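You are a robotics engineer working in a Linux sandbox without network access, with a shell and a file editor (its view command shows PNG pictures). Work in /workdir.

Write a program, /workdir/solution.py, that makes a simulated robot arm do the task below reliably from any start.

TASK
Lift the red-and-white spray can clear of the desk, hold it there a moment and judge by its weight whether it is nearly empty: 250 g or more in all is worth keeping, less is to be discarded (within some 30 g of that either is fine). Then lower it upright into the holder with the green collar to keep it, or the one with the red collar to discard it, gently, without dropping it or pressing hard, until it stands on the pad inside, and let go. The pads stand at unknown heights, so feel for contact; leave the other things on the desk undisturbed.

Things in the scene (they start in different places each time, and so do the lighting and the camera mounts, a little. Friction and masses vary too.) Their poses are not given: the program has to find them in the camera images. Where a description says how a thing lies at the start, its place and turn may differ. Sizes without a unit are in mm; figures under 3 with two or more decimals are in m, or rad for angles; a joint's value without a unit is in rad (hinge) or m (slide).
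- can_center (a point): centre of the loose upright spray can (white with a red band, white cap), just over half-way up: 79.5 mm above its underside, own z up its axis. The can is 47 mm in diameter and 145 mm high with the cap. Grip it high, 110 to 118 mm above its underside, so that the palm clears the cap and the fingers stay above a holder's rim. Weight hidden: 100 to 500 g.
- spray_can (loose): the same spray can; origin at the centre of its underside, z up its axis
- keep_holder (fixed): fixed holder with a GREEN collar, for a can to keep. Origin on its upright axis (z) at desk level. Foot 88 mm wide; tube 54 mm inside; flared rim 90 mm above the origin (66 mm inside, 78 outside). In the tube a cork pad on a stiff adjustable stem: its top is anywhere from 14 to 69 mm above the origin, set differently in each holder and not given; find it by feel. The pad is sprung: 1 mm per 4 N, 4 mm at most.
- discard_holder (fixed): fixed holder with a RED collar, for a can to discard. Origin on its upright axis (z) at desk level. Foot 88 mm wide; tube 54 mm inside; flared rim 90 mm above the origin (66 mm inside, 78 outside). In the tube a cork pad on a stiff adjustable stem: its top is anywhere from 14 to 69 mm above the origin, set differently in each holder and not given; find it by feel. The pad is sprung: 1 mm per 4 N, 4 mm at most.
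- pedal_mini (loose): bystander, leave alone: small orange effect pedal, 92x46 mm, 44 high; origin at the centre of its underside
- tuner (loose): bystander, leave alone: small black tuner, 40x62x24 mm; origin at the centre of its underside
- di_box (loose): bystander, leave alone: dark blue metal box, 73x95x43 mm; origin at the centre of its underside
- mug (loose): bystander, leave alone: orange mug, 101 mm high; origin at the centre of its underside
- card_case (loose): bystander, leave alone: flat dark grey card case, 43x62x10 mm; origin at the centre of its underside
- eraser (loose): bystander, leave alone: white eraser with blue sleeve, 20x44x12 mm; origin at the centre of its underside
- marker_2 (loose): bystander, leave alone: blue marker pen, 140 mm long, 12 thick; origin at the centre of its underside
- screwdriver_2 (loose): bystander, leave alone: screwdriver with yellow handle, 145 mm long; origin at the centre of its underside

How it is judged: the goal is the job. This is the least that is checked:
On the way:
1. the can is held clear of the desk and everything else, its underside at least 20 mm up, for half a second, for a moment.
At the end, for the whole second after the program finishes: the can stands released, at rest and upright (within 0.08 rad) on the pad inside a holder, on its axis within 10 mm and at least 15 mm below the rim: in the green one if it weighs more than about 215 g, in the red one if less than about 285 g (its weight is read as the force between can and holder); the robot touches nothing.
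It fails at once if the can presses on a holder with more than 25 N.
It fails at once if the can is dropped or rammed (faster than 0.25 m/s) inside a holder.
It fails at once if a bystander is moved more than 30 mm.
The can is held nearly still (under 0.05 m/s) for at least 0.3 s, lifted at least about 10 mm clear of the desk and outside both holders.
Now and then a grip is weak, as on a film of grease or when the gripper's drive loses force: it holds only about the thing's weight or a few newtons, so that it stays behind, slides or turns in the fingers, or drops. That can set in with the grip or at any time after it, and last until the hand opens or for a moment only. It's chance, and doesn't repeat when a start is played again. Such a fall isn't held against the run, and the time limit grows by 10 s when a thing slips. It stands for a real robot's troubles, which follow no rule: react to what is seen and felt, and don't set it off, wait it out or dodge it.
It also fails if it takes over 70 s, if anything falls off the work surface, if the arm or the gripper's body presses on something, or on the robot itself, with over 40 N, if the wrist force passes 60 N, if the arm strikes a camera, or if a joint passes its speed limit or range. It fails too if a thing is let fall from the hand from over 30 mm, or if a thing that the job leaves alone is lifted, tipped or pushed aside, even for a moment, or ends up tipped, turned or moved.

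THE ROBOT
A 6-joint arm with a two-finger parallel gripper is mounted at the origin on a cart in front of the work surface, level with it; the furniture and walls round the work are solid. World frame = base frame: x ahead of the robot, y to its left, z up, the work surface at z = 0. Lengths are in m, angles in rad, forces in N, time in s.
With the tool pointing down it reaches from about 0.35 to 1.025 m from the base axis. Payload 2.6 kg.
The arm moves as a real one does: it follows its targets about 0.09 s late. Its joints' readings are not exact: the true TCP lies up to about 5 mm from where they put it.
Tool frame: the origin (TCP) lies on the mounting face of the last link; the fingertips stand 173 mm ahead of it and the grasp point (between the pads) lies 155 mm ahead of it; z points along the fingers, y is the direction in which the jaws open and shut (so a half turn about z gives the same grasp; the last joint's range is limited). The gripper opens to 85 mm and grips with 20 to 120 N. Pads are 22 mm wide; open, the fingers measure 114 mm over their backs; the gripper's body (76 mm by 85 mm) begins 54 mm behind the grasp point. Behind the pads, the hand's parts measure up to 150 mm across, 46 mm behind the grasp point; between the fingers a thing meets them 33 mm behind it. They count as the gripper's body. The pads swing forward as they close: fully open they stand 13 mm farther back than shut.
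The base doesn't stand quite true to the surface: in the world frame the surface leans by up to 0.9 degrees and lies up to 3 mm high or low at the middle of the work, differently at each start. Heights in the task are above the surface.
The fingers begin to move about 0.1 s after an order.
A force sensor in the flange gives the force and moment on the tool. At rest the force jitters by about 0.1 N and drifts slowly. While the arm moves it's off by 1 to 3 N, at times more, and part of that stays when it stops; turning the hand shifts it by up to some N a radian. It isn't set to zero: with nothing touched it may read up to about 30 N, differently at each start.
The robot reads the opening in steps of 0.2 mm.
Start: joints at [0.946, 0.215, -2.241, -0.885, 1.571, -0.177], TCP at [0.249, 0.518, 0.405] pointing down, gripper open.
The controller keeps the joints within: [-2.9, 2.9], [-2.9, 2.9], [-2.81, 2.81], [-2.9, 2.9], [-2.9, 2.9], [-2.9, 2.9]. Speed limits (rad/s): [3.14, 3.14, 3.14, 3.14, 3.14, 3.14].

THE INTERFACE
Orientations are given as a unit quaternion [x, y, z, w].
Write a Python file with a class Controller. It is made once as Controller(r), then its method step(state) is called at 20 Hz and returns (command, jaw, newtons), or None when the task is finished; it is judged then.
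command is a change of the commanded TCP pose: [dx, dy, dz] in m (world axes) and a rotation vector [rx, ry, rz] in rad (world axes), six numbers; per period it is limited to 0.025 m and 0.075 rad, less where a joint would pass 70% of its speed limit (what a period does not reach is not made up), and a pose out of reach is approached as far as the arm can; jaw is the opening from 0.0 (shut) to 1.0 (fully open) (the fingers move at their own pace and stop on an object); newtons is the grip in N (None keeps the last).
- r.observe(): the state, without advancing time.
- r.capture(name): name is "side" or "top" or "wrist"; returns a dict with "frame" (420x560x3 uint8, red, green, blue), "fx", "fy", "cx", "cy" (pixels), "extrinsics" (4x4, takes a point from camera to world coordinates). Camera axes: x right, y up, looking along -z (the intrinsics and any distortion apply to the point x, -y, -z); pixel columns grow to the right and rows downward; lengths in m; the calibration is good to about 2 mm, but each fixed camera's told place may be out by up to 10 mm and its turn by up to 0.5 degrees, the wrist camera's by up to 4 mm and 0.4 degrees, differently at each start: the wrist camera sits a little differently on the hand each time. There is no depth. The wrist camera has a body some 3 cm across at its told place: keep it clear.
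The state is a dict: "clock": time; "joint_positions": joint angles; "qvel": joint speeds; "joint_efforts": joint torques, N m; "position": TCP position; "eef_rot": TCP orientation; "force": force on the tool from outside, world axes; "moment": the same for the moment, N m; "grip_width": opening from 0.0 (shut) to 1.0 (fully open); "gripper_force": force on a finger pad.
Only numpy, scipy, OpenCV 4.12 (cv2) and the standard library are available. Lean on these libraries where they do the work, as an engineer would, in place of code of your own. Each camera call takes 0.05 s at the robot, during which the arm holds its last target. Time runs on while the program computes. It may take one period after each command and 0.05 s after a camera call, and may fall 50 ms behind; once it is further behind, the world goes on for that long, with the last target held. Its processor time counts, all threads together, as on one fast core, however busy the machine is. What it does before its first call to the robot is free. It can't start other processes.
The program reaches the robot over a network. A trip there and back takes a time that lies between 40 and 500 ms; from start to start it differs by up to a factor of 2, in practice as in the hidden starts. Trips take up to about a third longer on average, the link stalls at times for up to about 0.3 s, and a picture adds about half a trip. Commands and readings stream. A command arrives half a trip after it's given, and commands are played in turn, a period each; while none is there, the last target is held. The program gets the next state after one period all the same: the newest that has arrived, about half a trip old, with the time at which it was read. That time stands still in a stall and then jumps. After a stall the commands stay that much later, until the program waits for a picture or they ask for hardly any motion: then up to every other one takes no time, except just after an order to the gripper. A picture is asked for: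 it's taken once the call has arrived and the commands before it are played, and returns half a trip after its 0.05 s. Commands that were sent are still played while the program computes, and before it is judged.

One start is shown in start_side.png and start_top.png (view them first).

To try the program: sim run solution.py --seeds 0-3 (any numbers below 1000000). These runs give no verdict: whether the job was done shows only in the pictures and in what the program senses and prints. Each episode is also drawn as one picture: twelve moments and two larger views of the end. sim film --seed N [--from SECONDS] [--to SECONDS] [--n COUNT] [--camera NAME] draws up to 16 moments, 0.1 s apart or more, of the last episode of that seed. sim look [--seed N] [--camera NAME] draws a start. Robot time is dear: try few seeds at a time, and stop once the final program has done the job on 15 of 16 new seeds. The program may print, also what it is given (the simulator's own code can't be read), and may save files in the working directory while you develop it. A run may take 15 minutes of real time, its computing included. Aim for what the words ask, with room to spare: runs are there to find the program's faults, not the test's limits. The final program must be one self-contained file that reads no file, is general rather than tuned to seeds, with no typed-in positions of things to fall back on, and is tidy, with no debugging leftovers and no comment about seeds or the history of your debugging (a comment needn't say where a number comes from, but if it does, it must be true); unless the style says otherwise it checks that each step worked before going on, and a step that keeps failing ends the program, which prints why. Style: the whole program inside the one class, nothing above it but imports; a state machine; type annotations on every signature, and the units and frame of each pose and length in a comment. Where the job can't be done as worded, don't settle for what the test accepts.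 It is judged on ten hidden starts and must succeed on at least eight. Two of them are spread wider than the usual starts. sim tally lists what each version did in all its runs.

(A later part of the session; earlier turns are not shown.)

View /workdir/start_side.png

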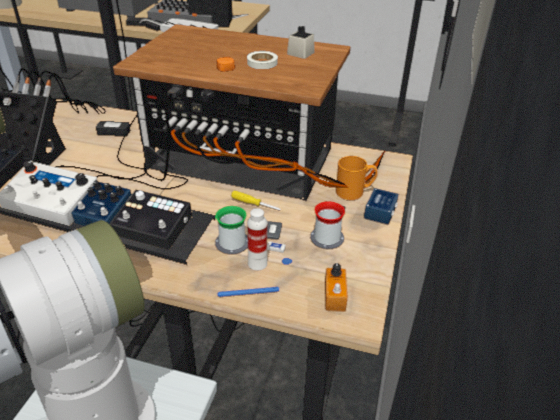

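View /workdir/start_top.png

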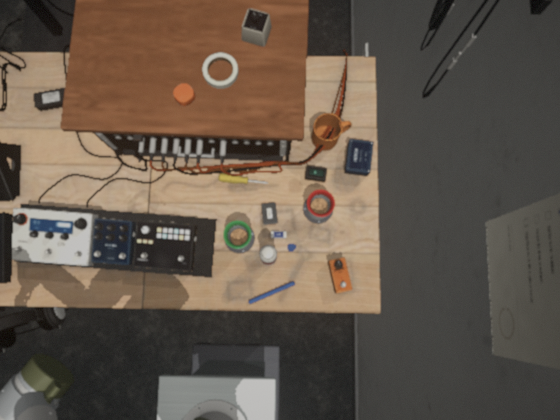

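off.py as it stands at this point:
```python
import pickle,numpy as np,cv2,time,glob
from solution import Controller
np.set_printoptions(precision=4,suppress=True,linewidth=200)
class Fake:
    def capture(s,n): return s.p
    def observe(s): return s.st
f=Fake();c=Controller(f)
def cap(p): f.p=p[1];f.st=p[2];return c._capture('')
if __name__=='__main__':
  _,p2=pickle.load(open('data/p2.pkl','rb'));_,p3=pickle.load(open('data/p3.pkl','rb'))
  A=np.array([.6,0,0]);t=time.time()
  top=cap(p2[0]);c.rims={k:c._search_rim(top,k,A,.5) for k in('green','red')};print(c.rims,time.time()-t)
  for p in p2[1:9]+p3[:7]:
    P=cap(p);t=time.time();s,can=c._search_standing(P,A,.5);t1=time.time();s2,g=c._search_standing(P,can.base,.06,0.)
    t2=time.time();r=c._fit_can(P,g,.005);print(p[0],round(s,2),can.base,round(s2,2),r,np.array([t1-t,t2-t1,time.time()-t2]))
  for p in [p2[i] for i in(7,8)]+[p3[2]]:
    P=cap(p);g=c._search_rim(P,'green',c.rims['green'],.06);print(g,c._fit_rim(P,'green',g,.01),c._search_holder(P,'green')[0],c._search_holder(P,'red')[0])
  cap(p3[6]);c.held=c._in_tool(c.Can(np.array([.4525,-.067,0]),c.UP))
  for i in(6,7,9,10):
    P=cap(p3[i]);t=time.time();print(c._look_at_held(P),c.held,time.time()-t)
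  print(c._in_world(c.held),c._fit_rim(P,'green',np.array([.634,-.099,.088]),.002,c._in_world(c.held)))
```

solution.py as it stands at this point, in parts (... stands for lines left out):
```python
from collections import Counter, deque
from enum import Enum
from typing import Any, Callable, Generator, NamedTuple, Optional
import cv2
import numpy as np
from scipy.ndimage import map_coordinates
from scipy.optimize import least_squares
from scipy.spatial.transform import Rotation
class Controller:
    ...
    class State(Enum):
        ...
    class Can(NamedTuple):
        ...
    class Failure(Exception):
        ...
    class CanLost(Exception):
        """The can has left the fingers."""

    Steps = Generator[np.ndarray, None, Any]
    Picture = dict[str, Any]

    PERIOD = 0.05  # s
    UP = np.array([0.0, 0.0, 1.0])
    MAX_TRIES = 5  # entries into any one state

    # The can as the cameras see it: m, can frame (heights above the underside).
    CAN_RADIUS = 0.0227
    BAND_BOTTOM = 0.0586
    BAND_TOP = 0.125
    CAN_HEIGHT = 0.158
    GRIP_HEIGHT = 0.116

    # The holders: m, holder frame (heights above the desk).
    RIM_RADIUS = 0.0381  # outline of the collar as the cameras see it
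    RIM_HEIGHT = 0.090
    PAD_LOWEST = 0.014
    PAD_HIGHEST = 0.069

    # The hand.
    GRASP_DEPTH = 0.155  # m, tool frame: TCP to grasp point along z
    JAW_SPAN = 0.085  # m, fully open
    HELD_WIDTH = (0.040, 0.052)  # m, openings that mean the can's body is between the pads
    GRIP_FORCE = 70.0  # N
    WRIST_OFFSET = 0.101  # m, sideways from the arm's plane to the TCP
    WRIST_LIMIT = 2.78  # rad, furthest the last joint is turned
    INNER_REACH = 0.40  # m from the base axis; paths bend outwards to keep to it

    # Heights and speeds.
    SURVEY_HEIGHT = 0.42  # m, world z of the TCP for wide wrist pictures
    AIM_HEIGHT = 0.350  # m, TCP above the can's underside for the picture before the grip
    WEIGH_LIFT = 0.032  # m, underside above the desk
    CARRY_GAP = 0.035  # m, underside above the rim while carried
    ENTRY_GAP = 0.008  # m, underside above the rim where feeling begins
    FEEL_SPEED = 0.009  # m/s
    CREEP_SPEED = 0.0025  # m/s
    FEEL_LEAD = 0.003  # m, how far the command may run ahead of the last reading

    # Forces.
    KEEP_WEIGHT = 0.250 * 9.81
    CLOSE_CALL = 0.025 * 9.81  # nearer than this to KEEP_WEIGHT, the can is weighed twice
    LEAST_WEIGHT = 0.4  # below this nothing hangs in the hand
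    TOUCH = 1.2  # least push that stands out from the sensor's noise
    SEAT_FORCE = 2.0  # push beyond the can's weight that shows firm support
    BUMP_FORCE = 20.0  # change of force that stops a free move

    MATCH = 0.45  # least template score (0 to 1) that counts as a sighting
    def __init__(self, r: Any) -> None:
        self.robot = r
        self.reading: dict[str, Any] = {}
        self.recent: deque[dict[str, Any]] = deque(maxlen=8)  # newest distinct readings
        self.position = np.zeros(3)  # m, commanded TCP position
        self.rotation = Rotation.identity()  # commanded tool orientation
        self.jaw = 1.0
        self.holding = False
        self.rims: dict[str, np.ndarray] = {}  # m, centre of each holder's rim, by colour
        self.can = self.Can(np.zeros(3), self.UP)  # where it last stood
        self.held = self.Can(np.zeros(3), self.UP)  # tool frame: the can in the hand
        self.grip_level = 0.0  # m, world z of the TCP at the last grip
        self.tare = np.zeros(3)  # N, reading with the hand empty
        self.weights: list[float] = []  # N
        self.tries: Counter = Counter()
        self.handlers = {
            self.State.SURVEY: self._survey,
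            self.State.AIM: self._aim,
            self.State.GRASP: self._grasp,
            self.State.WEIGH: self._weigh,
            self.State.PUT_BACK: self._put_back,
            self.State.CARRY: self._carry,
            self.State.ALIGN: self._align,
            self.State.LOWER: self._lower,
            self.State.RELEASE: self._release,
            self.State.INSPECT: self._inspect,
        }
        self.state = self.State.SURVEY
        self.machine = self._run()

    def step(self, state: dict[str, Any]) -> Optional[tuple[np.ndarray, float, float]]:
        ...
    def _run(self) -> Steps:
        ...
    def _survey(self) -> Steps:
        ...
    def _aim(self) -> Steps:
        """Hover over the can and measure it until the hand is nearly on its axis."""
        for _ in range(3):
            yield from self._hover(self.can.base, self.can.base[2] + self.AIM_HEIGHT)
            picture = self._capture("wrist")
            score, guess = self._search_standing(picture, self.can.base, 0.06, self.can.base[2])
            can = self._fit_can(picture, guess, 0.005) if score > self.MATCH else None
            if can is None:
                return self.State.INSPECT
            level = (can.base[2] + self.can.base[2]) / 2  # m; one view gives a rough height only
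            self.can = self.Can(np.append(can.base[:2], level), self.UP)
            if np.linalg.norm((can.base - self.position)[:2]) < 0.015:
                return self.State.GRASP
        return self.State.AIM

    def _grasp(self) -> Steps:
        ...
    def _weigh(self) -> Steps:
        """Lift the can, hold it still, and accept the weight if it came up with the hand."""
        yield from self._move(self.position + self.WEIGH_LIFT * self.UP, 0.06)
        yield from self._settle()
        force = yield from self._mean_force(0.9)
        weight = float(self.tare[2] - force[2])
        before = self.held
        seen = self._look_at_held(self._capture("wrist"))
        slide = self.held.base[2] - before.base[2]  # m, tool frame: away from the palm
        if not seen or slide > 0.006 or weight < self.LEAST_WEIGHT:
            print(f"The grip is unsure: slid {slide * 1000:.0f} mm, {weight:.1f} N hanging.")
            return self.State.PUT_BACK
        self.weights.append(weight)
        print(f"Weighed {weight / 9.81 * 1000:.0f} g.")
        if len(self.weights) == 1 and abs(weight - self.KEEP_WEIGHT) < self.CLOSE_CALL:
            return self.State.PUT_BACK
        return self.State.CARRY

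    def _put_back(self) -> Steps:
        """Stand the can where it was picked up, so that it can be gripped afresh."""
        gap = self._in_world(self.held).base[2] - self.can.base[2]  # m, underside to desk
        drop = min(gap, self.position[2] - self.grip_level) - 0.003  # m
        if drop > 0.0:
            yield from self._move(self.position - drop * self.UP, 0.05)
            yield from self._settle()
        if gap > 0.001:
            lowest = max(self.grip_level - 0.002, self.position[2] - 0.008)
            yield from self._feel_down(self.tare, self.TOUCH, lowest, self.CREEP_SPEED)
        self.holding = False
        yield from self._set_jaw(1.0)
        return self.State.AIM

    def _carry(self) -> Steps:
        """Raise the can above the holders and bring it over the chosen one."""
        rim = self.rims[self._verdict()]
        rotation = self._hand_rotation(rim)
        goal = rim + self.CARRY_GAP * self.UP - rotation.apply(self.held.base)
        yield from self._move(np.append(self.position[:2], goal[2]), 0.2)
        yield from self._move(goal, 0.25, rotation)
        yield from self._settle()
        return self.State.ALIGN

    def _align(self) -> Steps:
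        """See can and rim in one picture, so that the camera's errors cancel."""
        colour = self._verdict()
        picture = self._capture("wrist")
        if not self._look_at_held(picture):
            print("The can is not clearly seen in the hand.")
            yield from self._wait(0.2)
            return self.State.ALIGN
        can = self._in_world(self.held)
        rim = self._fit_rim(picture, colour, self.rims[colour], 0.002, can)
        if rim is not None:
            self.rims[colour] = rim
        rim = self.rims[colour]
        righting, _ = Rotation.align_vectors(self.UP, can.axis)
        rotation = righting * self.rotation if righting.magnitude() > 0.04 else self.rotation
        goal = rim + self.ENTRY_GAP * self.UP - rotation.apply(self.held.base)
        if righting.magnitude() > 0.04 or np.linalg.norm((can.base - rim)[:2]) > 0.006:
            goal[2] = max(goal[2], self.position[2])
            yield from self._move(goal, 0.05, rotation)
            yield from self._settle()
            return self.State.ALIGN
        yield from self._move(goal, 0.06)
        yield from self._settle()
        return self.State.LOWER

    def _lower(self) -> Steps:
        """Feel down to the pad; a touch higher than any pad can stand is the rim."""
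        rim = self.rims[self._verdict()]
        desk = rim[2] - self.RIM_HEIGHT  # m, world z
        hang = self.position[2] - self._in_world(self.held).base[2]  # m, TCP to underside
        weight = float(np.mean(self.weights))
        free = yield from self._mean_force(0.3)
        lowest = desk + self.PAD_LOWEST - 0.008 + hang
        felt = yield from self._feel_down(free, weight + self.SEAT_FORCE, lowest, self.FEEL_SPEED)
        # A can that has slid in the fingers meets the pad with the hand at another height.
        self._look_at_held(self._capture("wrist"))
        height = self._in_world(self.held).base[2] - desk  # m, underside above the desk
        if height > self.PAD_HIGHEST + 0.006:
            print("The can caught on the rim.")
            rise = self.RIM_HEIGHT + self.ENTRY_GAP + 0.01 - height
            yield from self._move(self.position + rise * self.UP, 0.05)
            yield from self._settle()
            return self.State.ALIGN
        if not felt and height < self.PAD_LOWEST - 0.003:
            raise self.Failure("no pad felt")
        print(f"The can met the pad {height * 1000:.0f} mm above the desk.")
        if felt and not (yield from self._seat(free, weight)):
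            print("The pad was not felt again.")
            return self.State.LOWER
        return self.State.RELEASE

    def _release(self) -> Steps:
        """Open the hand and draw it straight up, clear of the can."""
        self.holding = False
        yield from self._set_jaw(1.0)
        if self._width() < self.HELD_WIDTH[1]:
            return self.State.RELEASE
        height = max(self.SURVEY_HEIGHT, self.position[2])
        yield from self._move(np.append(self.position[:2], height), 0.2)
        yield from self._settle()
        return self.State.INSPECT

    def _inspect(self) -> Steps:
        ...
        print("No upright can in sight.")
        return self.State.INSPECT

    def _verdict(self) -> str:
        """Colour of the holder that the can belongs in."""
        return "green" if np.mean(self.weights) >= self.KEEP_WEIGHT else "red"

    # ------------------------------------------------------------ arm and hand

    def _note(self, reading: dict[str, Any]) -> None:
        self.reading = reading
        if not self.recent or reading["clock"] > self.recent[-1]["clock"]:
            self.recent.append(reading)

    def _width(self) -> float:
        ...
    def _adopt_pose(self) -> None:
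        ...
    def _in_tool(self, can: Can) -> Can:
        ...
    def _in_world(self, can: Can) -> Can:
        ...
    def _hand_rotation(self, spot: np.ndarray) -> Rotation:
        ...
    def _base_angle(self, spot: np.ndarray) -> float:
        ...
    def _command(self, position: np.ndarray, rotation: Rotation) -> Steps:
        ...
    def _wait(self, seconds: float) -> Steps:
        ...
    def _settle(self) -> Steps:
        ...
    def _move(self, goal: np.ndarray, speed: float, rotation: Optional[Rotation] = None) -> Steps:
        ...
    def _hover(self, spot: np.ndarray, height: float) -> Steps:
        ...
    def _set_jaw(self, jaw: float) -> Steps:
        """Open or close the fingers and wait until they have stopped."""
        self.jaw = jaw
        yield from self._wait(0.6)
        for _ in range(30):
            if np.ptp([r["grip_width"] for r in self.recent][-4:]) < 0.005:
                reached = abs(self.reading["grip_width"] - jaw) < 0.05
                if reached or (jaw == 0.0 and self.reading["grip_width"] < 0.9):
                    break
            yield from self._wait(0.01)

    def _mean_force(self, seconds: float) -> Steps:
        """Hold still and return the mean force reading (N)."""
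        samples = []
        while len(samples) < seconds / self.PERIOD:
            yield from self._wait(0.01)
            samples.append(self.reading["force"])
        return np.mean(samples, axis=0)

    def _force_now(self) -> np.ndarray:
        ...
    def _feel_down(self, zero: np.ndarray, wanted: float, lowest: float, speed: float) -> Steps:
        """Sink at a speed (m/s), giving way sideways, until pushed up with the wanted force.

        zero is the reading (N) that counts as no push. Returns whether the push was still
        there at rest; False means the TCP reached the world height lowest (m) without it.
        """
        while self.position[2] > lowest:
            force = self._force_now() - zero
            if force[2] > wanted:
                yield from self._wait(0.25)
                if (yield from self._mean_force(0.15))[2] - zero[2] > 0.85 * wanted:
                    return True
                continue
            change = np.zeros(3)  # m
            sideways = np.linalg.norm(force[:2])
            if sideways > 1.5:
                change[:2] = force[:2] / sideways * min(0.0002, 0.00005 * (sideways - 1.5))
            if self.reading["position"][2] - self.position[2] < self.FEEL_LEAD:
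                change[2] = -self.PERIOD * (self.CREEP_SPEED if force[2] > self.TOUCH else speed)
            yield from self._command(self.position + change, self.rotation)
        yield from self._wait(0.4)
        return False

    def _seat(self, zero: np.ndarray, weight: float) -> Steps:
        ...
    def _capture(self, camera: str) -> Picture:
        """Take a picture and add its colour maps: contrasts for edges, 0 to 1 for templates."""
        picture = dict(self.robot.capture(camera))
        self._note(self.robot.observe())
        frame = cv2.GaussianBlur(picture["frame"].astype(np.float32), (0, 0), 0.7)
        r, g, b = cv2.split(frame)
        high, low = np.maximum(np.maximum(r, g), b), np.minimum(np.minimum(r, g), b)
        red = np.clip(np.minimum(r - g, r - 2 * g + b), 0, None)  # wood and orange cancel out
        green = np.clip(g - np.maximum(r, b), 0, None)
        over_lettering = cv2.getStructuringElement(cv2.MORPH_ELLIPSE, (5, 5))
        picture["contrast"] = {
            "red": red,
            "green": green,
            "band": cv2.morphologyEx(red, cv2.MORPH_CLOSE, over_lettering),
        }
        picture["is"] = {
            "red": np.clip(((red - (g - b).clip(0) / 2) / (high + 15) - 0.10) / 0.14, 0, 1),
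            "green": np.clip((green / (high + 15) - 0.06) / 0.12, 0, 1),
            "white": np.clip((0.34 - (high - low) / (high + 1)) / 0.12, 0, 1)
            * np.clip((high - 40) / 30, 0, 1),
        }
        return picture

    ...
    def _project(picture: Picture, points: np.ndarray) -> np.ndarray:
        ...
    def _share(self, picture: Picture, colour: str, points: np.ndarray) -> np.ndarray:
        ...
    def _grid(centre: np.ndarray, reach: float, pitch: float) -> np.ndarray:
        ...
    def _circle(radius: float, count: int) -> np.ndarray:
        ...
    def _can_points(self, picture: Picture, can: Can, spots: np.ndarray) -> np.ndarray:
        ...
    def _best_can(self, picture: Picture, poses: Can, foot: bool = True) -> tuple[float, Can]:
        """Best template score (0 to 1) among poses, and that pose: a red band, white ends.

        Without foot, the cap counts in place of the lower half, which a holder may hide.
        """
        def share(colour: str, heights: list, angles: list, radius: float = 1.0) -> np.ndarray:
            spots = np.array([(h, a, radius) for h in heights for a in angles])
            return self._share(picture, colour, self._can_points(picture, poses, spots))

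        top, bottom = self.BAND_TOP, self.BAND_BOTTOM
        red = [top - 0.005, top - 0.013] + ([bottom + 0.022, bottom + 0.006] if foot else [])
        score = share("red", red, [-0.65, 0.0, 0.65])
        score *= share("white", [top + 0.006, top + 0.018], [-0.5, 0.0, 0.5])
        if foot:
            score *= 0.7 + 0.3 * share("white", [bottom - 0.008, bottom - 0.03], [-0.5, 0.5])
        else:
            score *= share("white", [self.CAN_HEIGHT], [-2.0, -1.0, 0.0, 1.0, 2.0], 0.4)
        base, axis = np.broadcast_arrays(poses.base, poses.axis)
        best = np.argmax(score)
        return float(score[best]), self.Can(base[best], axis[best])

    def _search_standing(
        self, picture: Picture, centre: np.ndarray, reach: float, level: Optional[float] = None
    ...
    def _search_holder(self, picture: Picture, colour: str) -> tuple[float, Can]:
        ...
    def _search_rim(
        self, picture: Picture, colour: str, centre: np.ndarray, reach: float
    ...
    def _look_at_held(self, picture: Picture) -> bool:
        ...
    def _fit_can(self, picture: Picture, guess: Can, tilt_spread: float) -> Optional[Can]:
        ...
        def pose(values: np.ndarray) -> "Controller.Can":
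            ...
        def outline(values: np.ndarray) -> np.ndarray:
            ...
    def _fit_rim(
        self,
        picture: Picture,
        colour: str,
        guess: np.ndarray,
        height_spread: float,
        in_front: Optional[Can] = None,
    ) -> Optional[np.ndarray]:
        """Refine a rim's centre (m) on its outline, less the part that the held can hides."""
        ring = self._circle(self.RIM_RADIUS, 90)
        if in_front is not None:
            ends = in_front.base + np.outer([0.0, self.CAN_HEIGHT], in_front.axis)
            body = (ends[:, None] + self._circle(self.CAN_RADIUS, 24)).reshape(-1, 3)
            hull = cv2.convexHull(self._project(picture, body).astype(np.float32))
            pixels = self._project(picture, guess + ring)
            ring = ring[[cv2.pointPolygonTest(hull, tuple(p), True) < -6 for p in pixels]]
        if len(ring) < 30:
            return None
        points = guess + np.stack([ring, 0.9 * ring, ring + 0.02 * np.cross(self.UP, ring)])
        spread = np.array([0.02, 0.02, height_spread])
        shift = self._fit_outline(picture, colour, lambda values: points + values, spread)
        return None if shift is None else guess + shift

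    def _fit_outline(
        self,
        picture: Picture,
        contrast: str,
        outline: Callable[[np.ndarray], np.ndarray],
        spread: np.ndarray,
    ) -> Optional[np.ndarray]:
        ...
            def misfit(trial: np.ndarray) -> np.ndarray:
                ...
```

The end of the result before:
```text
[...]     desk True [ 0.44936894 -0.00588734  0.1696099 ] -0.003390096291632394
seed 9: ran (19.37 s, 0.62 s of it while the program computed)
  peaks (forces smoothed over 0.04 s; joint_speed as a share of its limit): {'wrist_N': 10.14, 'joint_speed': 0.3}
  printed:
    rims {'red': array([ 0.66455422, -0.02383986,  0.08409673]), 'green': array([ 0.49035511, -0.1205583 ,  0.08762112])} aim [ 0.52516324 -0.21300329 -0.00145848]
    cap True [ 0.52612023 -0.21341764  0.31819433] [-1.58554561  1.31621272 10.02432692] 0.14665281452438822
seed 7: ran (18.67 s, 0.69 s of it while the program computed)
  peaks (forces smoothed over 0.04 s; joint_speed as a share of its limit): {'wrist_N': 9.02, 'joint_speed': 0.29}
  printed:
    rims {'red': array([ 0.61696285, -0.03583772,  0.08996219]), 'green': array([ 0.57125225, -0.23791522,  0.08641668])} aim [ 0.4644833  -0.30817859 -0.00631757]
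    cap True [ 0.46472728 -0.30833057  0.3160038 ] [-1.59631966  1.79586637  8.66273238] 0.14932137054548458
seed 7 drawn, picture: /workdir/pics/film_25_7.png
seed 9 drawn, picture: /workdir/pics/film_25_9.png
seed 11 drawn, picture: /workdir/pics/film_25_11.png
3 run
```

```bash
cd /workdir; cat > hz.py <<'E'
from off import *
for fn in sorted(glob.glob('data/r_*'))[4:]:
    _,P=pickle.load(open(fn,'rb'))
    out=[]
    for name in('AIM:wrist','INSPECT:wrist'):
        p=[p for p in P if p[0]==name][0];Q=cap(p);f=Q['frame'].astype(float);k=Q['contrast']['red'][190:235,285:315];m=k>=np.percentile(k,70)
        band=np.median(f[190:235,285:315][m],0);dark=np.percentile(f.min(2),1);fing=np.median(f[395:415,290:370].reshape(-1,3),0)
        out+=[band.astype(int),fing.astype(int),int(dark)]
    print(fn[-10:],*out,np.median(f[40:160,150:450].reshape(-1,3),0))
E
python3 hz.py
```

```text
737.22.pkl [75 27 25] [16 16 18] 8 [72 18 15] [19 19 21] 5 [214. 185. 153.]
738.69.pkl [92 48 39] [23 22 24] 17 [110  61  49] [29 28 29] 22 [150. 122. 100.]
742.44.pkl [126 123 116] [29 30 32] 22 [90 27 24] [27 29 30] 13 [203. 178. 149.]
752.86.pkl [78 39 33] [25 24 23] 14 [82 35 30] [21 21 21] 11 [184. 152. 123.]
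787.08.pkl [69 23 21] [17 16 19] 8 [62 16 14] [16 16 18] 6 [170. 141. 118.]
789.42.pkl [162 160 154] [22 23 25] 14 [66 14 12] [15 16 18] 4 [167. 141. 114.]
951.00.pkl [87 26 23] [21 22 23] 13 [96 27 24] [27 28 29] 9 [184. 156. 126.]
963.93.pkl [70 19 16] [18 20 21] 11 [76 19 16] [21 22 24] 14 [ 99. 103.  91.]
969.42.pkl [94 26 23] [27 28 29] 19 [81 20 18] [21 22 23] 12 [203. 167. 134.]
979.07.pkl [78 47 40] [27 24 21] 10 [78 48 40] [23 20 20] 11 [164. 137. 112.]
007.57.pkl [104  67  59] [34 26 24] 16 [116  63  52] [38 33 31] 21 [189. 154. 126.]
007.80.pkl [97 44 38] [24 25 26] 19 [95 42 37] [25 26 28] 13 [179. 157. 129.]
009.21.pkl [141 136 128] [19 19 19] 9 [85 49 39] [20 21 22] 11 [204. 177. 149.]
```

```bash
cd /workdir; cat > hz.py <<'E'
from off import *
A=np.array([.6,0,0]);I=[]
for fn in sorted(glob.glob('data/r_*'))[4:]:
    _,P=pickle.load(open(fn,'rb'));top=cap(P[0]);c.rims={}
    for k in('green','red'):
        g=c._search_rim(top,k,A,.5)
        for p in P[2:4]:
            if np.linalg.norm((p[2]['position']-.95*g)[:2])<.02: Q=cap(p);c.rims[k]=c._fit_rim(Q,k,c._search_rim(Q,k,g,.06),.01)
    out=[]
    for p in P[1:4]:
        Q=cap(p);s,can=c._search_standing(Q,A,.5);out+=['%.2f'%s,(can.base[:2]*1e3).astype(int),'e%.2f'%c._search_holder(Q,'red')[0]]
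    for name in('AIM:wrist','INSPECT:wrist'):
        p=[p for p in P if p[0]==name][0];Q=cap(p)
        out+=[name[:3],'%.2f'%c._search_standing(Q,p[2]['position'],.06,0.)[0] if name[0]=='A' else [round(c._search_holder(Q,k)[0],2) for k in c.rims]]
    if fn[-10:-4] in('979.07','009.21'): I.append(np.hstack([cv2.resize(x[140:320,220:380],None,fx=3,fy=3) for x in(Q['frame'][...,::-1],*[cv2.cvtColor((Q['is'][k]*255).astype(np.uint8),8) for k in('red','white')])]))
    print(fn[-10:],*out)
cv2.imwrite('m1.png',np.vstack(I))
E
sed -i 's|np.clip(((red - (g - b).clip(0) / 2) / (high + 15) - 0.10) / 0.14, 0, 1)|np.clip((red - (g - b).clip(0) / 2 - 4) / (high + 15) / 0.12, 0, 1)|' solution.py; python3 hz.py
```

View /workdir/m1.png

```text
737.22.pkl 0.99 [484 -57] e0.23 0.26 [650 -61] e0.15 0.99 [474 -58] e0.23 AIM 0.95 INS [1.0, 0.25]
738.69.pkl 1.00 [463 -89] e0.34 0.23 [756  34] e0.04 0.11 [ 464 -103] e0.00 AIM 0.96 INS [0.96, 0.0]
742.44.pkl 1.00 [520 -57] e0.28 1.00 [515 -53] e0.29 1.00 [517 -51] e0.00 AIM 0.98 INS [1.0, 0.0]
752.86.pkl 0.96 [445 -42] e0.41 0.92 [443 -39] e0.29 1.00 [444 -37] e0.13 AIM 0.98 INS [0.0, 1.0]
787.08.pkl 0.93 [ 460 -302] e0.59 0.28 [662 -17] e0.15 0.86 [ 462 -307] e0.10 AIM 0.97 INS [1.0, 0.1]
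789.42.pkl 1.00 [ 377 -337] e0.06 0.42 [ 365 -338] e0.27 0.30 [ 683 -278] e0.15 AIM 0.99 INS [1.0, 0.24]
951.00.pkl 0.86 [ 513 -174] e0.17 0.85 [ 507 -189] e0.10 0.98 [ 509 -188] e0.06 AIM 0.99 INS [1.0, 0.13]
963.93.pkl 1.00 [ 532 -251] e0.16 0.67 [ 530 -261] e0.25 0.75 [ 534 -261] e0.00 AIM 0.99 INS [1.0, 0.0]
969.42.pkl 0.95 [ 384 -347] e0.04 0.18 [ 559 -328] e0.04 0.62 [ 414 -297] e0.18 AIM 0.99 INS [1.0, 0.03]
979.07.pkl 0.84 [ 516 -207] e0.05 0.98 [ 523 -213] e0.07 0.84 [ 525 -213] e0.00 AIM 0.87 INS [0.64, 0.0]
007.57.pkl 1.00 [489 -96] e0.33 0.30 [754  43] e0.08 0.95 [495 -95] e0.00 AIM 0.93 INS [1.0, 0.0]
007.80.pkl 1.00 [ 566 -239] e0.36 0.95 [ 571 -232] e0.15 0.35 [ 567 -231] e0.06 AIM 1.00 INS [0.0, 1.0]
009.21.pkl 0.96 [561 -57] e0.01 0.45 [570 -57] e0.00 1.00 [573 -57] e0.23 AIM 0.82 INS [0.91, 0.0]
```

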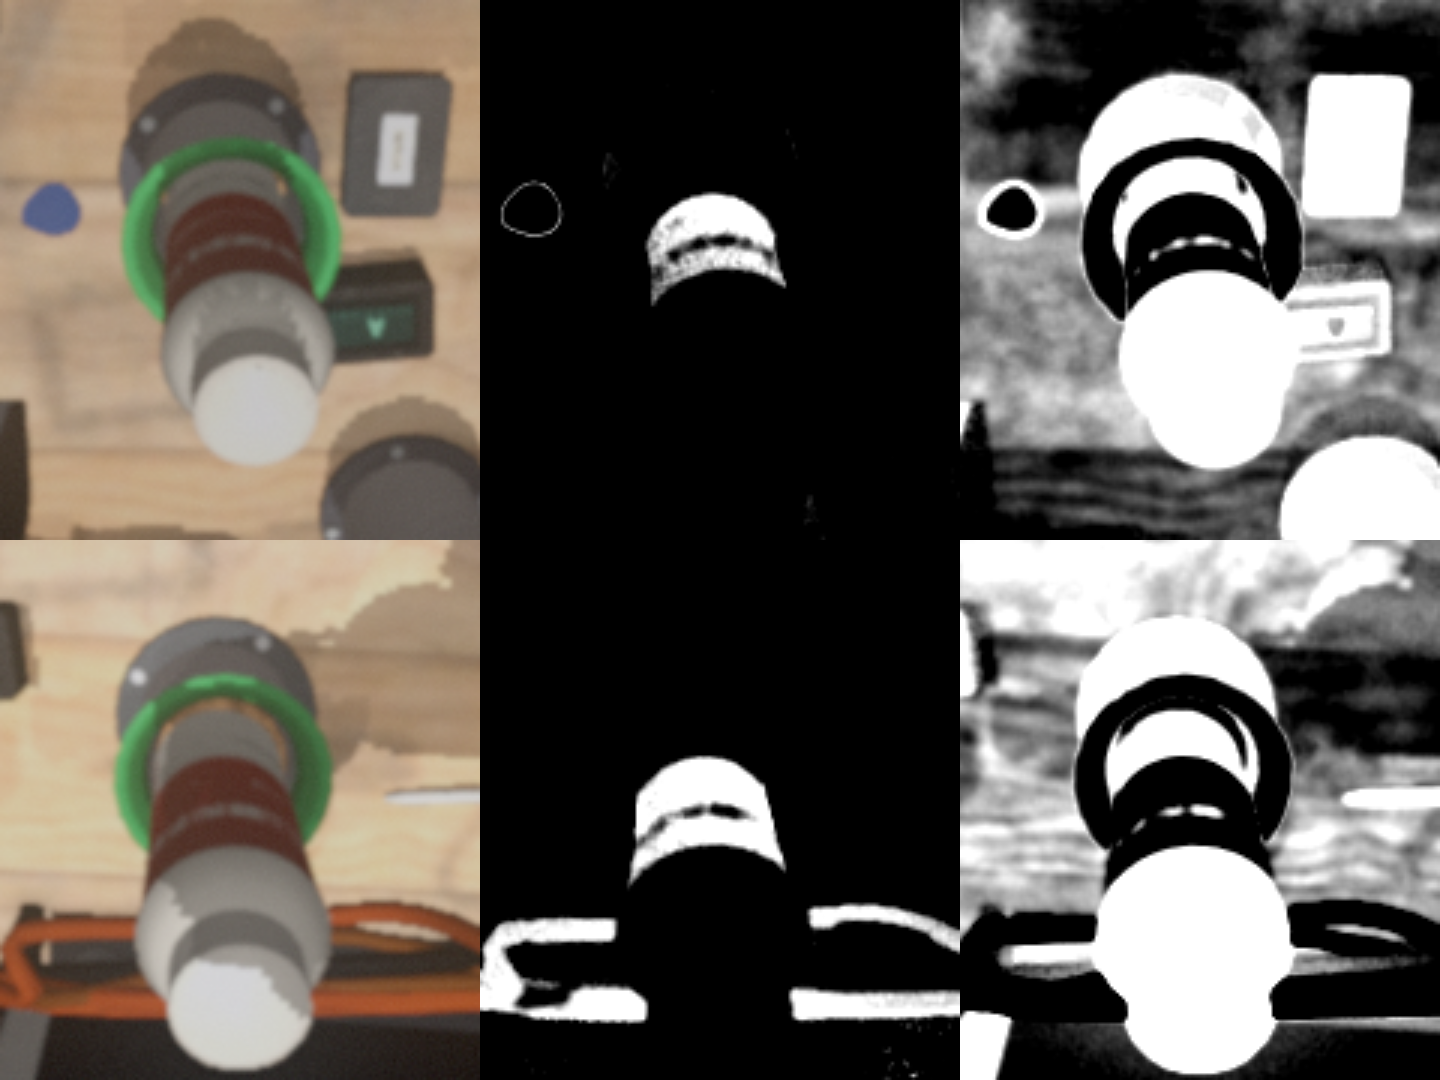

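```bash
cd /workdir; python3 - <<'E'
s=open('solution.py').read()
def rep(a,b):
    global s
    assert s.count(a)==1,a
    s=s.replace(a,b)
def between(a,b,new):
    global s
    i=s.index(a);j=s.index(b,i);s=s[:i]+new+s[j:]
rep("""        GRASP = ""","""        GAUGE = "feel the height of the cap"
        GRASP = """)
rep("""            self.State.GRASP: self""","""            self.State.GAUGE: self._gauge,
            self.State.GRASP: self""")
rep("MAX_TRIES = 5","MAX_TRIES = 4")
between("    # The can as the cameras","    # The holders","""    # The can: m, can frame (heights above the underside).
    CAN_HEIGHT = 0.145
    GRIP_HEIGHT = 0.116
    # Its looks, as the cameras show them.
    CAN_RADIUS = 0.0227
    BAND_BOTTOM = 0.0586
    BAND_TOP = 0.125
    CAP_TOP = 0.158

""")
rep('[self.CAN_HEIGHT], [-2.0','[self.CAP_TOP], [-2.0');rep("[0.0, self.CAN_HEIGHT]","[0.0, self.CAP_TOP]")
rep("""    JAW_SPAN""","""    TIP_DEPTH = 0.173  # m, tool frame: TCP to the shut fingertips along z
    JAW_SPAN""")
rep("""    HAND_TURN""" if 0 else "    WRIST_OFFSET =","""    SLID = 0.006  # m, a shift of the can in the hand that counts as a slip
    TURNED = 0.035  # rad, likewise for a turn
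    WRIST_OFFSET =""")
rep("CLOSE_CALL = 0.025","CLOSE_CALL = 0.040")
rep("""    FEEL_SPEED =""","""    WEIGH_TIME = 1.4  # s of readings averaged, with the hand empty and with the can
    FEEL_SPEED =""")
rep("""        self.grip_level = 0.0  # m, world z of the TCP at the last grip
""","""        self.gripped = self.held  # tool frame: the same when the fingers had just closed
""")
between("            level = (can.base[2]","    def _carry",'''            self.can = self.Can(np.append(can.base[:2], self.can.base[2]), self.UP)
            if np.linalg.norm((can.base - self.position)[:2]) < 0.02:
                return self.State.GAUGE
        return self.State.AIM

    def _gauge(self) -> Steps:
        """Touch the cap with shut fingers: the grip's height must be truer than vision is."""
        on_cap = self.can.base + (self.CAN_HEIGHT + self.TIP_DEPTH) * self.UP  # m, TCP
        self.jaw = 0.0
        yield from self._move(on_cap + 0.014 * self.UP, 0.05)
        yield from self._settle()
        yield from self._await_fingers()
        zero = yield from self._mean_force(0.2)
        felt = yield from self._feel_down(zero, self.SEAT_FORCE, on_cap[2] - 0.012, 0.006)
        error = self.reading["position"][2] - on_cap[2]  # m
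        yield from self._move(self.position + 0.010 * self.UP, 0.05)
        if not felt:
            print("The cap was not where it was seen.")
            return self.State.RELEASE
        self.can = self.Can(self.can.base + error * self.UP, self.UP)
        yield from self._set_jaw(1.0)
        return self.State.GRASP

    def _grasp(self) -> Steps:
        """Come down round the can, zero the force reading and close the fingers."""
        goal = np.append(self.can.base[:2], self._grip_level())
        yield from self._move(goal - 0.005 * self.UP, 0.1)
        # The sensor's offset depends on the last motion: end upwards, as the lift will.
        yield from self._move(goal, 0.02)
        yield from self._settle()
        self.tare = yield from self._mean_force(self.WEIGH_TIME)
        self.held = self._in_tool(self.can)
        yield from self._set_jaw(0.0)
        if not self.HELD_WIDTH[0] < self._width() < self.HELD_WIDTH[1]:
            print(f"The fingers closed to {self._width() * 1000:.0f} mm, not on the can.")
            return self.State.RELEASE
        if not self._look_at_held(self._capture("wrist")):
            print("The can is not seen between the fingers.")
            return self.State.RELEASE
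        self.holding = True
        self.gripped = self.held
        self.can = self.Can(self.can.base, self._in_world(self.held).axis)
        return self.State.WEIGH

    def _weigh(self) -> Steps:
        """Lift the can, hold it still, and accept the weight if it came up with the hand."""
        yield from self._move(self.position + self.WEIGH_LIFT * self.UP, 0.06)
        yield from self._settle()
        weight = float(self.tare[2] - (yield from self._mean_force(self.WEIGH_TIME))[2])
        if not self._grip_is_sound() or weight < self.LEAST_WEIGHT:
            return self.State.PUT_BACK
        self.weights.append(weight)
        print(f"Weighed {weight / 9.81 * 1000:.0f} g.")
        close_call = len(self.weights) == 1 and abs(weight - self.KEEP_WEIGHT) < self.CLOSE_CALL
        if close_call and self.tries[self.State.WEIGH] < 3:
            return self.State.PUT_BACK
        return self.State.CARRY

    def _put_back(self) -> Steps:
        """Stand the can where it was picked up, so that it can be gripped afresh."""
        if self.tare[2] - (yield from self._mean_force(0.2))[2] > self.LEAST_WEIGHT:
            gap = self.position[2] - self._grip_level() - max(0.0, self._slide())  # m, under it
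            if gap > 0.005:
                yield from self._move(self.position - (gap - 0.004) * self.UP, 0.08)
                yield from self._settle()
            zero = yield from self._mean_force(0.15)
            lowest = max(self._grip_level() - 0.002, self.position[2] - 0.008)
            yield from self._feel_down(zero, self.TOUCH, lowest, 1.5 * self.CREEP_SPEED)
        self.holding = False
        yield from self._set_jaw(1.0)
        if self._look_at_held(self._capture("wrist")) and self._lean() < self.TURNED:
            spot = np.append(self._in_world(self.held).base[:2], self.can.base[2])
            if np.linalg.norm(spot - self.can.base) < 0.010:
                self.can = self.Can(spot, self.UP)
                return self.State.GRASP
        return self.State.RELEASE

''')
rep("""        yield from self._move(np.append(self.position[:2], goal[2]), 0.2)
        yield from self._move(goal, 0.25""","""        yield from self._move(np.append(self.position[:2], goal[2]), 0.2)
        yield from self._wait(0.1)
        if not self._grip_is_sound():
            return self.State.PUT_BACK
        yield from self._move(goal, 0.25""")
between("        righting, _ =","            goal[2] = max","""        rotation, turned = self.rotation, self._lean() > self.TURNED
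        if turned:
            rotation = Rotation.align_vectors(self.can.axis, can.axis)[0] * rotation
        goal = rim + self.ENTRY_GAP * self.UP - rotation.apply(self.held.base)
        if turned or np.linalg.norm((can.base - rim)[:2]) > 0.006:
""")
between("        # A can that has slid in the fingers meets","    def _release",'''        before = self.held
        self._look_at_held(self._capture("wrist"))
        height = self._in_world(self.held).base[2] - desk  # m, underside above the desk
        if height > self.PAD_HIGHEST + 0.007:
            print("The can caught on the rim.")
            rise = self.RIM_HEIGHT + self.ENTRY_GAP + 0.01 - height
            yield from self._move(self.position + rise * self.UP, 0.05)
            yield from self._settle()
            return self.State.ALIGN
        if felt:
            print(f"Felt the pad {height * 1000:.0f} mm above the desk.")
            seated = yield from self._seat(free, weight)
        else:
            # With a weak grip the can stands on the pad while the fingers slide along it.
            slid = abs(self.held.base[2] - before.base[2]) > self.SLID
            seated = slid and self._force_now()[2] - free[2] > 0.7 * weight
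        return self.State.RELEASE if seated else self.State.LOWER

''')
rep('''    # ------------------------------------------------------------ arm and hand
''','''    def _grip_level(self) -> float:
        """World z (m) of the TCP for gripping the standing can."""
        return self.can.base[2] + self.GRIP_HEIGHT + self.GRASP_DEPTH

    def _slide(self) -> float:
        """How far (m, tool z) the can has slid out of the hand since it was gripped."""
        return self.held.base[2] - self.gripped.base[2]

    def _lean(self) -> float:
        """Angle (rad) between the can's axis now and as it stood."""
        return float(np.linalg.norm(np.cross(self._in_world(self.held).axis, self.can.axis)))

    def _grip_is_sound(self) -> bool:
        """Whether the pads still press and the can is seen to sit as it was gripped."""
        if not self._look_at_held(self._capture("wrist")):
            print("The can is not seen in the hand.")
        elif self._slide() > self.SLID or self._lean() > self.TURNED:
            print(f"The can slid {self._slide() * 1000:.0f} mm and leans {self._lean():.2f} rad.")
        elif self.reading["gripper_force"] < 0.4 * self.GRIP_FORCE:
            print(f"The grip has fallen to {self.reading['gripper_force']:.0f} N.")
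        else:
            return True
        return False

    # ------------------------------------------------------------ arm and hand
''')
between("        self.jaw = jaw\n","    def _mean_force",'''        self.jaw = jaw
        yield from self._wait(0.5)
        yield from self._await_fingers()

    def _await_fingers(self) -> Steps:
        """Wait until the fingers are fully open, or have closed as far as they can."""
        for _ in range(40):
            widths = [r["grip_width"] for r in self.recent][-4:]
            if widths[-1] > 0.95 if self.jaw else widths[-1] < 0.9 and np.ptp(widths) < 0.005:
                return
            yield from self._wait(0.01)

''')
rep("""        there at rest; False means the TCP reached the world height lowest (m) without it.
        \"\"\"
        while self.position[2] > lowest:
            force = self._force_now() - zero
""","""        there at rest. False: the TCP reached the world height lowest (m), or what it
        touched kept giving way.
        \"\"\"
        untouched = self.position[2]  # m, world z of the TCP when last nothing was felt
        while self.position[2] > max(lowest, untouched - 0.007):
            force = self._force_now() - zero
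            if force[2] < self.TOUCH:
                untouched = self.position[2]
""")
rep("""        picture["contrast"] = {
            "red": red,
            "green": green,
            "band": cv2.morphologyEx(red, cv2.MORPH_CLOSE, over_lettering),
        }
""","""        band = cv2.morphologyEx(red, cv2.MORPH_CLOSE, over_lettering)
        picture["contrast"] = {"red": red, "green": green, "band": band}
""")
rep("np.clip((red - (g - b)","np.clip((band - (g - b)")
open('solution.py','w').write(s)
E
python3 hz.py; sh mkdev.sh; sim run dev.py --seeds 9,11,13,16,17,18 > o.txt; grep -v "   stand\|   rim" o.txt
```

```text
737.22.pkl 0.99 [484 -57] e0.23 0.26 [650 -61] e0.15 0.99 [474 -58] e0.23 AIM 0.95 INS [1.0, 0.25]
738.69.pkl 1.00 [463 -89] e0.34 0.23 [756  34] e0.04 0.11 [ 464 -103] e0.00 AIM 0.96 INS [0.96, 0.0]
742.44.pkl 1.00 [520 -57] e0.28 1.00 [515 -53] e0.29 1.00 [517 -51] e0.00 AIM 0.98 INS [1.0, 0.0]
752.86.pkl 0.96 [445 -42] e0.42 0.92 [443 -39] e0.29 1.00 [444 -37] e0.13 AIM 0.98 INS [0.0, 1.0]
787.08.pkl 0.93 [ 460 -302] e0.59 0.28 [ 794 -281] e0.15 0.86 [ 462 -307] e0.10 AIM 0.97 INS [1.0, 0.1]
789.42.pkl 1.00 [ 377 -337] e0.06 0.42 [ 365 -338] e0.27 0.30 [ 683 -278] e0.15 AIM 0.99 INS [1.0, 0.24]
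951.00.pkl 0.86 [ 513 -174] e0.17 0.85 [ 507 -189] e0.10 0.98 [ 509 -188] e0.06 AIM 0.99 INS [1.0, 0.13]
963.93.pkl 1.00 [ 532 -251] e0.16 0.67 [ 530 -261] e0.25 0.75 [ 534 -261] e0.00 AIM 0.99 INS [1.0, 0.0]
969.42.pkl 0.95 [ 384 -347] e0.05 0.18 [ 559 -328] e0.04 0.62 [ 414 -297] e0.18 AIM 0.99 INS [1.0, 0.03]
979.07.pkl 0.84 [ 516 -207] e0.06 0.98 [ 523 -213] e0.07 0.84 [ 525 -213] e0.00 AIM 0.87 INS [0.66, 0.0]
007.57.pkl 1.00 [489 -96] e0.33 0.31 [754  43] e0.08 0.95 [495 -95] e0.00 AIM 0.93 INS [1.0, 0.0]
007.80.pkl 1.00 [ 566 -239] e0.36 0.95 [ 571 -232] e0.15 0.35 [ 567 -231] e0.06 AIM 1.00 INS [0.0, 1.0]
009.21.pkl 0.96 [561 -57] e0.01 0.45 [570 -57] e0.00 1.00 [573 -57] e0.23 AIM 0.82 INS [0.92, 0.0]
seed 9: ran (43.32 s, 0.63 s of it while the program computed)
  peaks (forces smoothed over 0.04 s; joint_speed as a share of its limit): {'wrist_N': 11.18, 'joint_speed': 0.3}
  printed:
    0.0 SURVEY
    7.7 AIM
       can (array([ 5.257e+02, -2.130e+02, -4.000e-01]), 'tool', array([ -1.4,   1.3, 346. ]), array([-0.005,  0.001]))
    9.9 GAUGE
    15.2 GRASP
       can (array([ 524.1, -212.5,   -1.7]), 'tool', array([  1.7,   0.7, 273.4]), array([-0.035,  0.008]))
    19.1 WEIGH
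       can (array([ 523.9, -212.2,   29.3]), 'tool', array([  1.6,   0.7, 274.1]), array([-0.036,  0.008]))
    Weighed 408 g.
    22.1 CARRY
       can (array([ 523.6, -212.2,  123.5]), 'tool', array([  1.7,   0.6, 273.8]), array([-0.036,  0.009]))
       can (array([ 491. , -121. ,  124.4]), 'tool', array([  1.7,   0.5, 272.9]), array([-0.033,  0.009]))
    24.9 ALIGN
    26.5 LOWER
       can (array([ 491.3, -119.9,   29.7]), 'tool', array([  2.1,   0.9, 276.9]), array([-0.052,  0.007]))
    Felt the pad 33 mm above the desk.
    38.3 RELEASE
    40.7 INSPECT
       inholder red 0.0 [661. -28.   4.]
       inholder green 0.68 [ 495. -120.   33.]
    The can stands in the green holder.
    41.6 DONE
    /workdir/data/r_1799219419.59.pkl
       lower: peak z 11.8 side 3.8 end [ 1.5 -0.6  6.3] maxq6 2.78
seed 11: ran (42.23 s, 0.82 s of it while the program computed)
  peaks (forces smoothed over 0.04 s; joint_speed as a share of its limit): {'wrist_N': 11.99, 'joint_speed': 0.29}
  printed:
    0.0 SURVEY
    7.7 AIM
       can (array([ 444.1, -120.9,  -13.4]), 'tool', array([0.000e+00, 1.000e-01, 3.553e+02]), array([0.002, 0.   ]))
    9.9 GAUGE
    14.6 GRASP
       can (array([ 443.5, -120.3,   -9.5]), 'tool', array([  1. ,   0.9, 277.5]), array([-0.008,  0.002]))
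    18.4 WEIGH
       can (array([ 442.9, -120.2,   21.7]), 'tool', array([  1. ,   0.8, 277.8]), array([-0.009,  0.003]))
    Weighed 417 g.
    21.3 CARRY
       can (array([ 442.1, -119.7,  115. ]), 'tool', array([  1. ,   0.6, 277.9]), array([-0.009,  0.004]))
       can (array([ 655.9, -122. ,  114.3]), 'tool', array([  1.2,   0.9, 277.5]), array([-0.009,  0.001]))
    24.6 ALIGN
    26.1 LOWER
       can (array([ 658. , -121.7,   32.8]), 'tool', array([  1.1,   1.1, 281.4]), array([-0.022,  0.005]))
    Felt the pad 43 mm above the desk.
    37.3 RELEASE
    39.6 INSPECT
       inholder green 1.0 [ 658. -122.   38.]
    The can stands in the green holder.
    40.6 DONE
    /workdir/data/r_1799219416.65.pkl
       lower: peak z 9.9 side 2.5 end [0.4 0.2 5.7] maxq6 2.78
seed 13: ran (48.94 s, 1.04 s of it while the program computed)
  peaks (forces smoothed over 0.04 s; joint_speed as a share of its limit): {'wrist_N': 7.81, 'joint_speed': 0.28}
  printed:
    0.0 SURVEY
    7.3 AIM
       can (array([ 571.1, -232.6,    0.7]), 'tool', array([-2.000e-01,  1.000e-01,  3.473e+02]), array([-0.006, -0.002]))
    9.7 GAUGE
    15.0 GRASP
       can (array([ 5.705e+02, -2.315e+02, -3.000e-01]), 'tool', array([  0.9,   1.3, 271.6]), array([-0.027,  0.005]))
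    18.9 WEIGH
       can (array([ 570. , -230.9,   32. ]), 'tool', array([  1.1,   1.4, 270.9]), array([-0.025,  0.004]))
    Weighed 268 g.
    21.8 PUT_BACK
       can (array([ 570.9, -231.4,   -2.1]), 'tool', array([  0.3,   0.9, 272.5]), array([-0.029, -0.002]))
    25.5 GRASP
       can (array([ 571. , -230.6,   -0. ]), 'tool', array([-1.000e-01,  1.300e+00,  2.712e+02]), array([-0.026,  0.006]))
    29.0 WEIGH
       can (array([ 571. , -230.1,   32.1]), 'tool', array([  0. ,   1.5, 271. ]), array([-0.026,  0.004]))
    Weighed 291 g.
    31.8 CARRY
       can (array([ 571.4, -230.8,  127.1]), 'tool', array([ -1.2,   0.3, 267.4]), array([-0.015,  0.008]))
       can (array([ 479.2, -152.6,  122.3]), 'tool', array([ -0.3,   1.5, 273. ]), array([-0.034,  0.003]))
    34.6 ALIGN
    36.0 LOWER
       can (array([ 478.3, -151.9,   64.6]), 'tool', array([  0.3,   1.5, 273. ]), array([-0.037,  0.004]))
    Felt the pad 65 mm above the desk.
    44.4 RELEASE
    46.5 INSPECT
       inholder red 0.01 [ 608. -144.    7.]
       inholder green 1.0 [ 480. -152.   67.]
    The can stands in the green holder.
    47.4 DONE
    /workdir/data/r_1799219425.60.pkl
       lower: peak z 10.7 side 2.8 end [-0.4  0.3  4.2] maxq6 2.74
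seed 16: ran (39.84 s, 0.55 s of it while the program computed)
  peaks (forces smoothed over 0.04 s; joint_speed as a share of its limit): {'wrist_N': 9.76, 'joint_speed': 0.29}
  printed:
    0.0 SURVEY
    7.5 AIM
       can (array([ 491.1, -227.3,    2.6]), 'tool', array([  2.1,  -1. , 347.6]), array([-0.005,  0.003]))
    9.5 GAUGE
    14.7 GRASP
       can (array([ 490.4, -227.8,    2.3]), 'tool', array([  0.5,  -0.7, 272.3]), array([-0.022,  0.   ]))
    18.5 WEIGH
       can (array([ 490.1, -228. ,   33.6]), 'tool', array([  0.6,  -0.7, 273. ]), array([-0.025,  0.001]))
    Weighed 478 g.
    21.3 CARRY
       can (array([ 490.1, -227.9,  123.5]), 'tool', array([  0.3,  -1. , 274.5]), array([-0.029,  0.005]))
       can (array([ 543.4, -350.8,  123. ]), 'tool', array([  0.5,  -1.1, 274.4]), array([-0.03 ,  0.005]))
    24.1 ALIGN
    25.3 LOWER
       can (array([ 544.4, -350.5,   53.9]), 'tool', array([  0.5,  -0.8, 276.4]), array([-0.038,  0.005]))
    Felt the pad 54 mm above the desk.
    35.2 RELEASE
    37.4 INSPECT
       inholder red 0.0 [628. -60.  10.]
       inholder green 0.79 [ 547. -350.   55.]
    The can stands in the green holder.
    38.3 DONE
    /workdir/data/r_1799219418.08.pkl
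       lower: peak z 10.7 side 3.3 end [ 0.9 -0.9  6.1] maxq6 2.78
seed 17: ran (56.01 s, 0.56 s of it while the program computed)
  peaks (forces smoothed over 0.04 s; joint_speed as a share of its limit): {'wrist_N': 12.11, 'joint_speed': 0.29}
  printed:
    0.0 SURVEY
    7.8 AIM
       can (array([ 393.6, -359.6,  -12.4]), 'tool', array([ -4.2,   0. , 361.6]), array([-0.002, -0.004]))
    9.9 GAUGE
    16.0 GRASP
       can (array([ 391.8, -359.6,   -6.4]), 'tool', array([  1.6,  -0.3, 275. ]), array([-0.016,  0.002]))
    19.9 WEIGH
       can (array([ 393.3, -359.7,   11.7]), 'tool', array([ 6.000e-01, -2.000e-01,  2.891e+02]), array([-0.011,  0.002]))
    The can slid 14 mm and leans 0.01 rad.
    22.8 PUT_BACK
       can (array([ 394.2, -360.9,   -7.4]), 'tool', array([-1.000e-01, -1.200e+00,  2.882e+02]), array([-0.016, -0.012]))
    27.0 GRASP
       can (array([ 394. , -361.5,   -5.7]), 'tool', array([ 2.000e-01, -1.000e-01,  2.747e+02]), array([-0.016, -0.001]))
    30.6 WEIGH
       can (array([ 393.6, -361.5,   27. ]), 'tool', array([ 3.000e-01, -2.000e-01,  2.738e+02]), array([-0.014, -0.   ]))
    Weighed 115 g.
    33.6 CARRY
       can (array([ 393.8, -361.3,  122.8]), 'tool', array([ -0.4,  -0.7, 273.7]), array([-0.015, -0.001]))
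       can (array([ 473.6, -299.5,  121. ]), 'tool', array([ 0.000e+00, -2.000e-01,  2.755e+02]), array([-0.018,  0.   ]))
    36.4 ALIGN
    37.8 LOWER
       can (array([ 473.1, -300.7,   30.4]), 'tool', array([  1.9,  -1.2, 264.8]), array([ 0.006, -0.   ]))
    Felt the pad 33 mm above the desk.
    51.0 RELEASE
    53.4 INSPECT
       inholder green 0.0 [592. -80.  11.]
       inholder red 0.99 [ 478. -301.   13.]
    The can stands in the red holder.
    54.3 DONE
    /workdir/data/r_1799219489.30.pkl
       lower: peak z 9.5 side 2.8 end [-0.4  0.5  2.7] maxq6 2.78
seed 18: ran (42.9 s, 0.69 s of it while the program computed)
  peaks (forces smoothed over 0.04 s; joint_speed as a share of its limit): {'wrist_N': 10.59, 'joint_speed': 0.27}
  printed:
    0.0 SURVEY
    7.4 AIM
       can (array([474.3, -59.9,  -5.2]), 'tool', array([  3.8,   1.7, 358.9]), array([-0.001, -0.001]))
    9.8 GAUGE
    15.1 GRASP
       can (array([473.7, -59.7,   1.3]), 'tool', array([  1.3,   0.3, 270.6]), array([0.002, 0.001]))
    19.0 WEIGH
       can (array([473.4, -59.5,  32.5]), 'tool', array([  1.3,   0.5, 271.2]), array([-0.001, -0.001]))
    Weighed 146 g.
    21.8 CARRY
       can (array([473.7, -59.7, 123.3]), 'tool', array([-1.000e-01, -1.000e-01,  2.712e+02]), array([0.001, 0.004]))
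       can (array([ 557.3, -161.4,  123.3]), 'tool', array([  1.4,   0.5, 271.2]), array([-0.001, -0.001]))
    24.5 ALIGN
    25.7 LOWER
       can (array([ 558.1, -161.8,   33.3]), 'tool', array([ 2.10e+00, -1.00e-01,  2.68e+02]), array([0.005, 0.004]))
    Felt the pad 34 mm above the desk.
    38.2 RELEASE
    40.4 INSPECT
       inholder red 1.0 [ 555. -163.   39.]
    The can stands in the red holder.
    41.3 DONE
    /workdir/data/r_1799219468.48.pkl
       lower: peak z 8.2 side 2.9 end [-0.4 -0.2  2.7] maxq6 2.78
seed 9 drawn, picture: /workdir/pics/film_31_9.png
seed 11 drawn, picture: /workdir/pics/film_31_11.png
seed 13 drawn, picture: /workdir/pics/film_31_13.png
seed 16 drawn, picture: /workdir/pics/film_31_16.png
seed 17 drawn, picture: /workdir/pics/film_31_17.png
seed 18 drawn, picture: /workdir/pics/film_31_18.png
6 run
```

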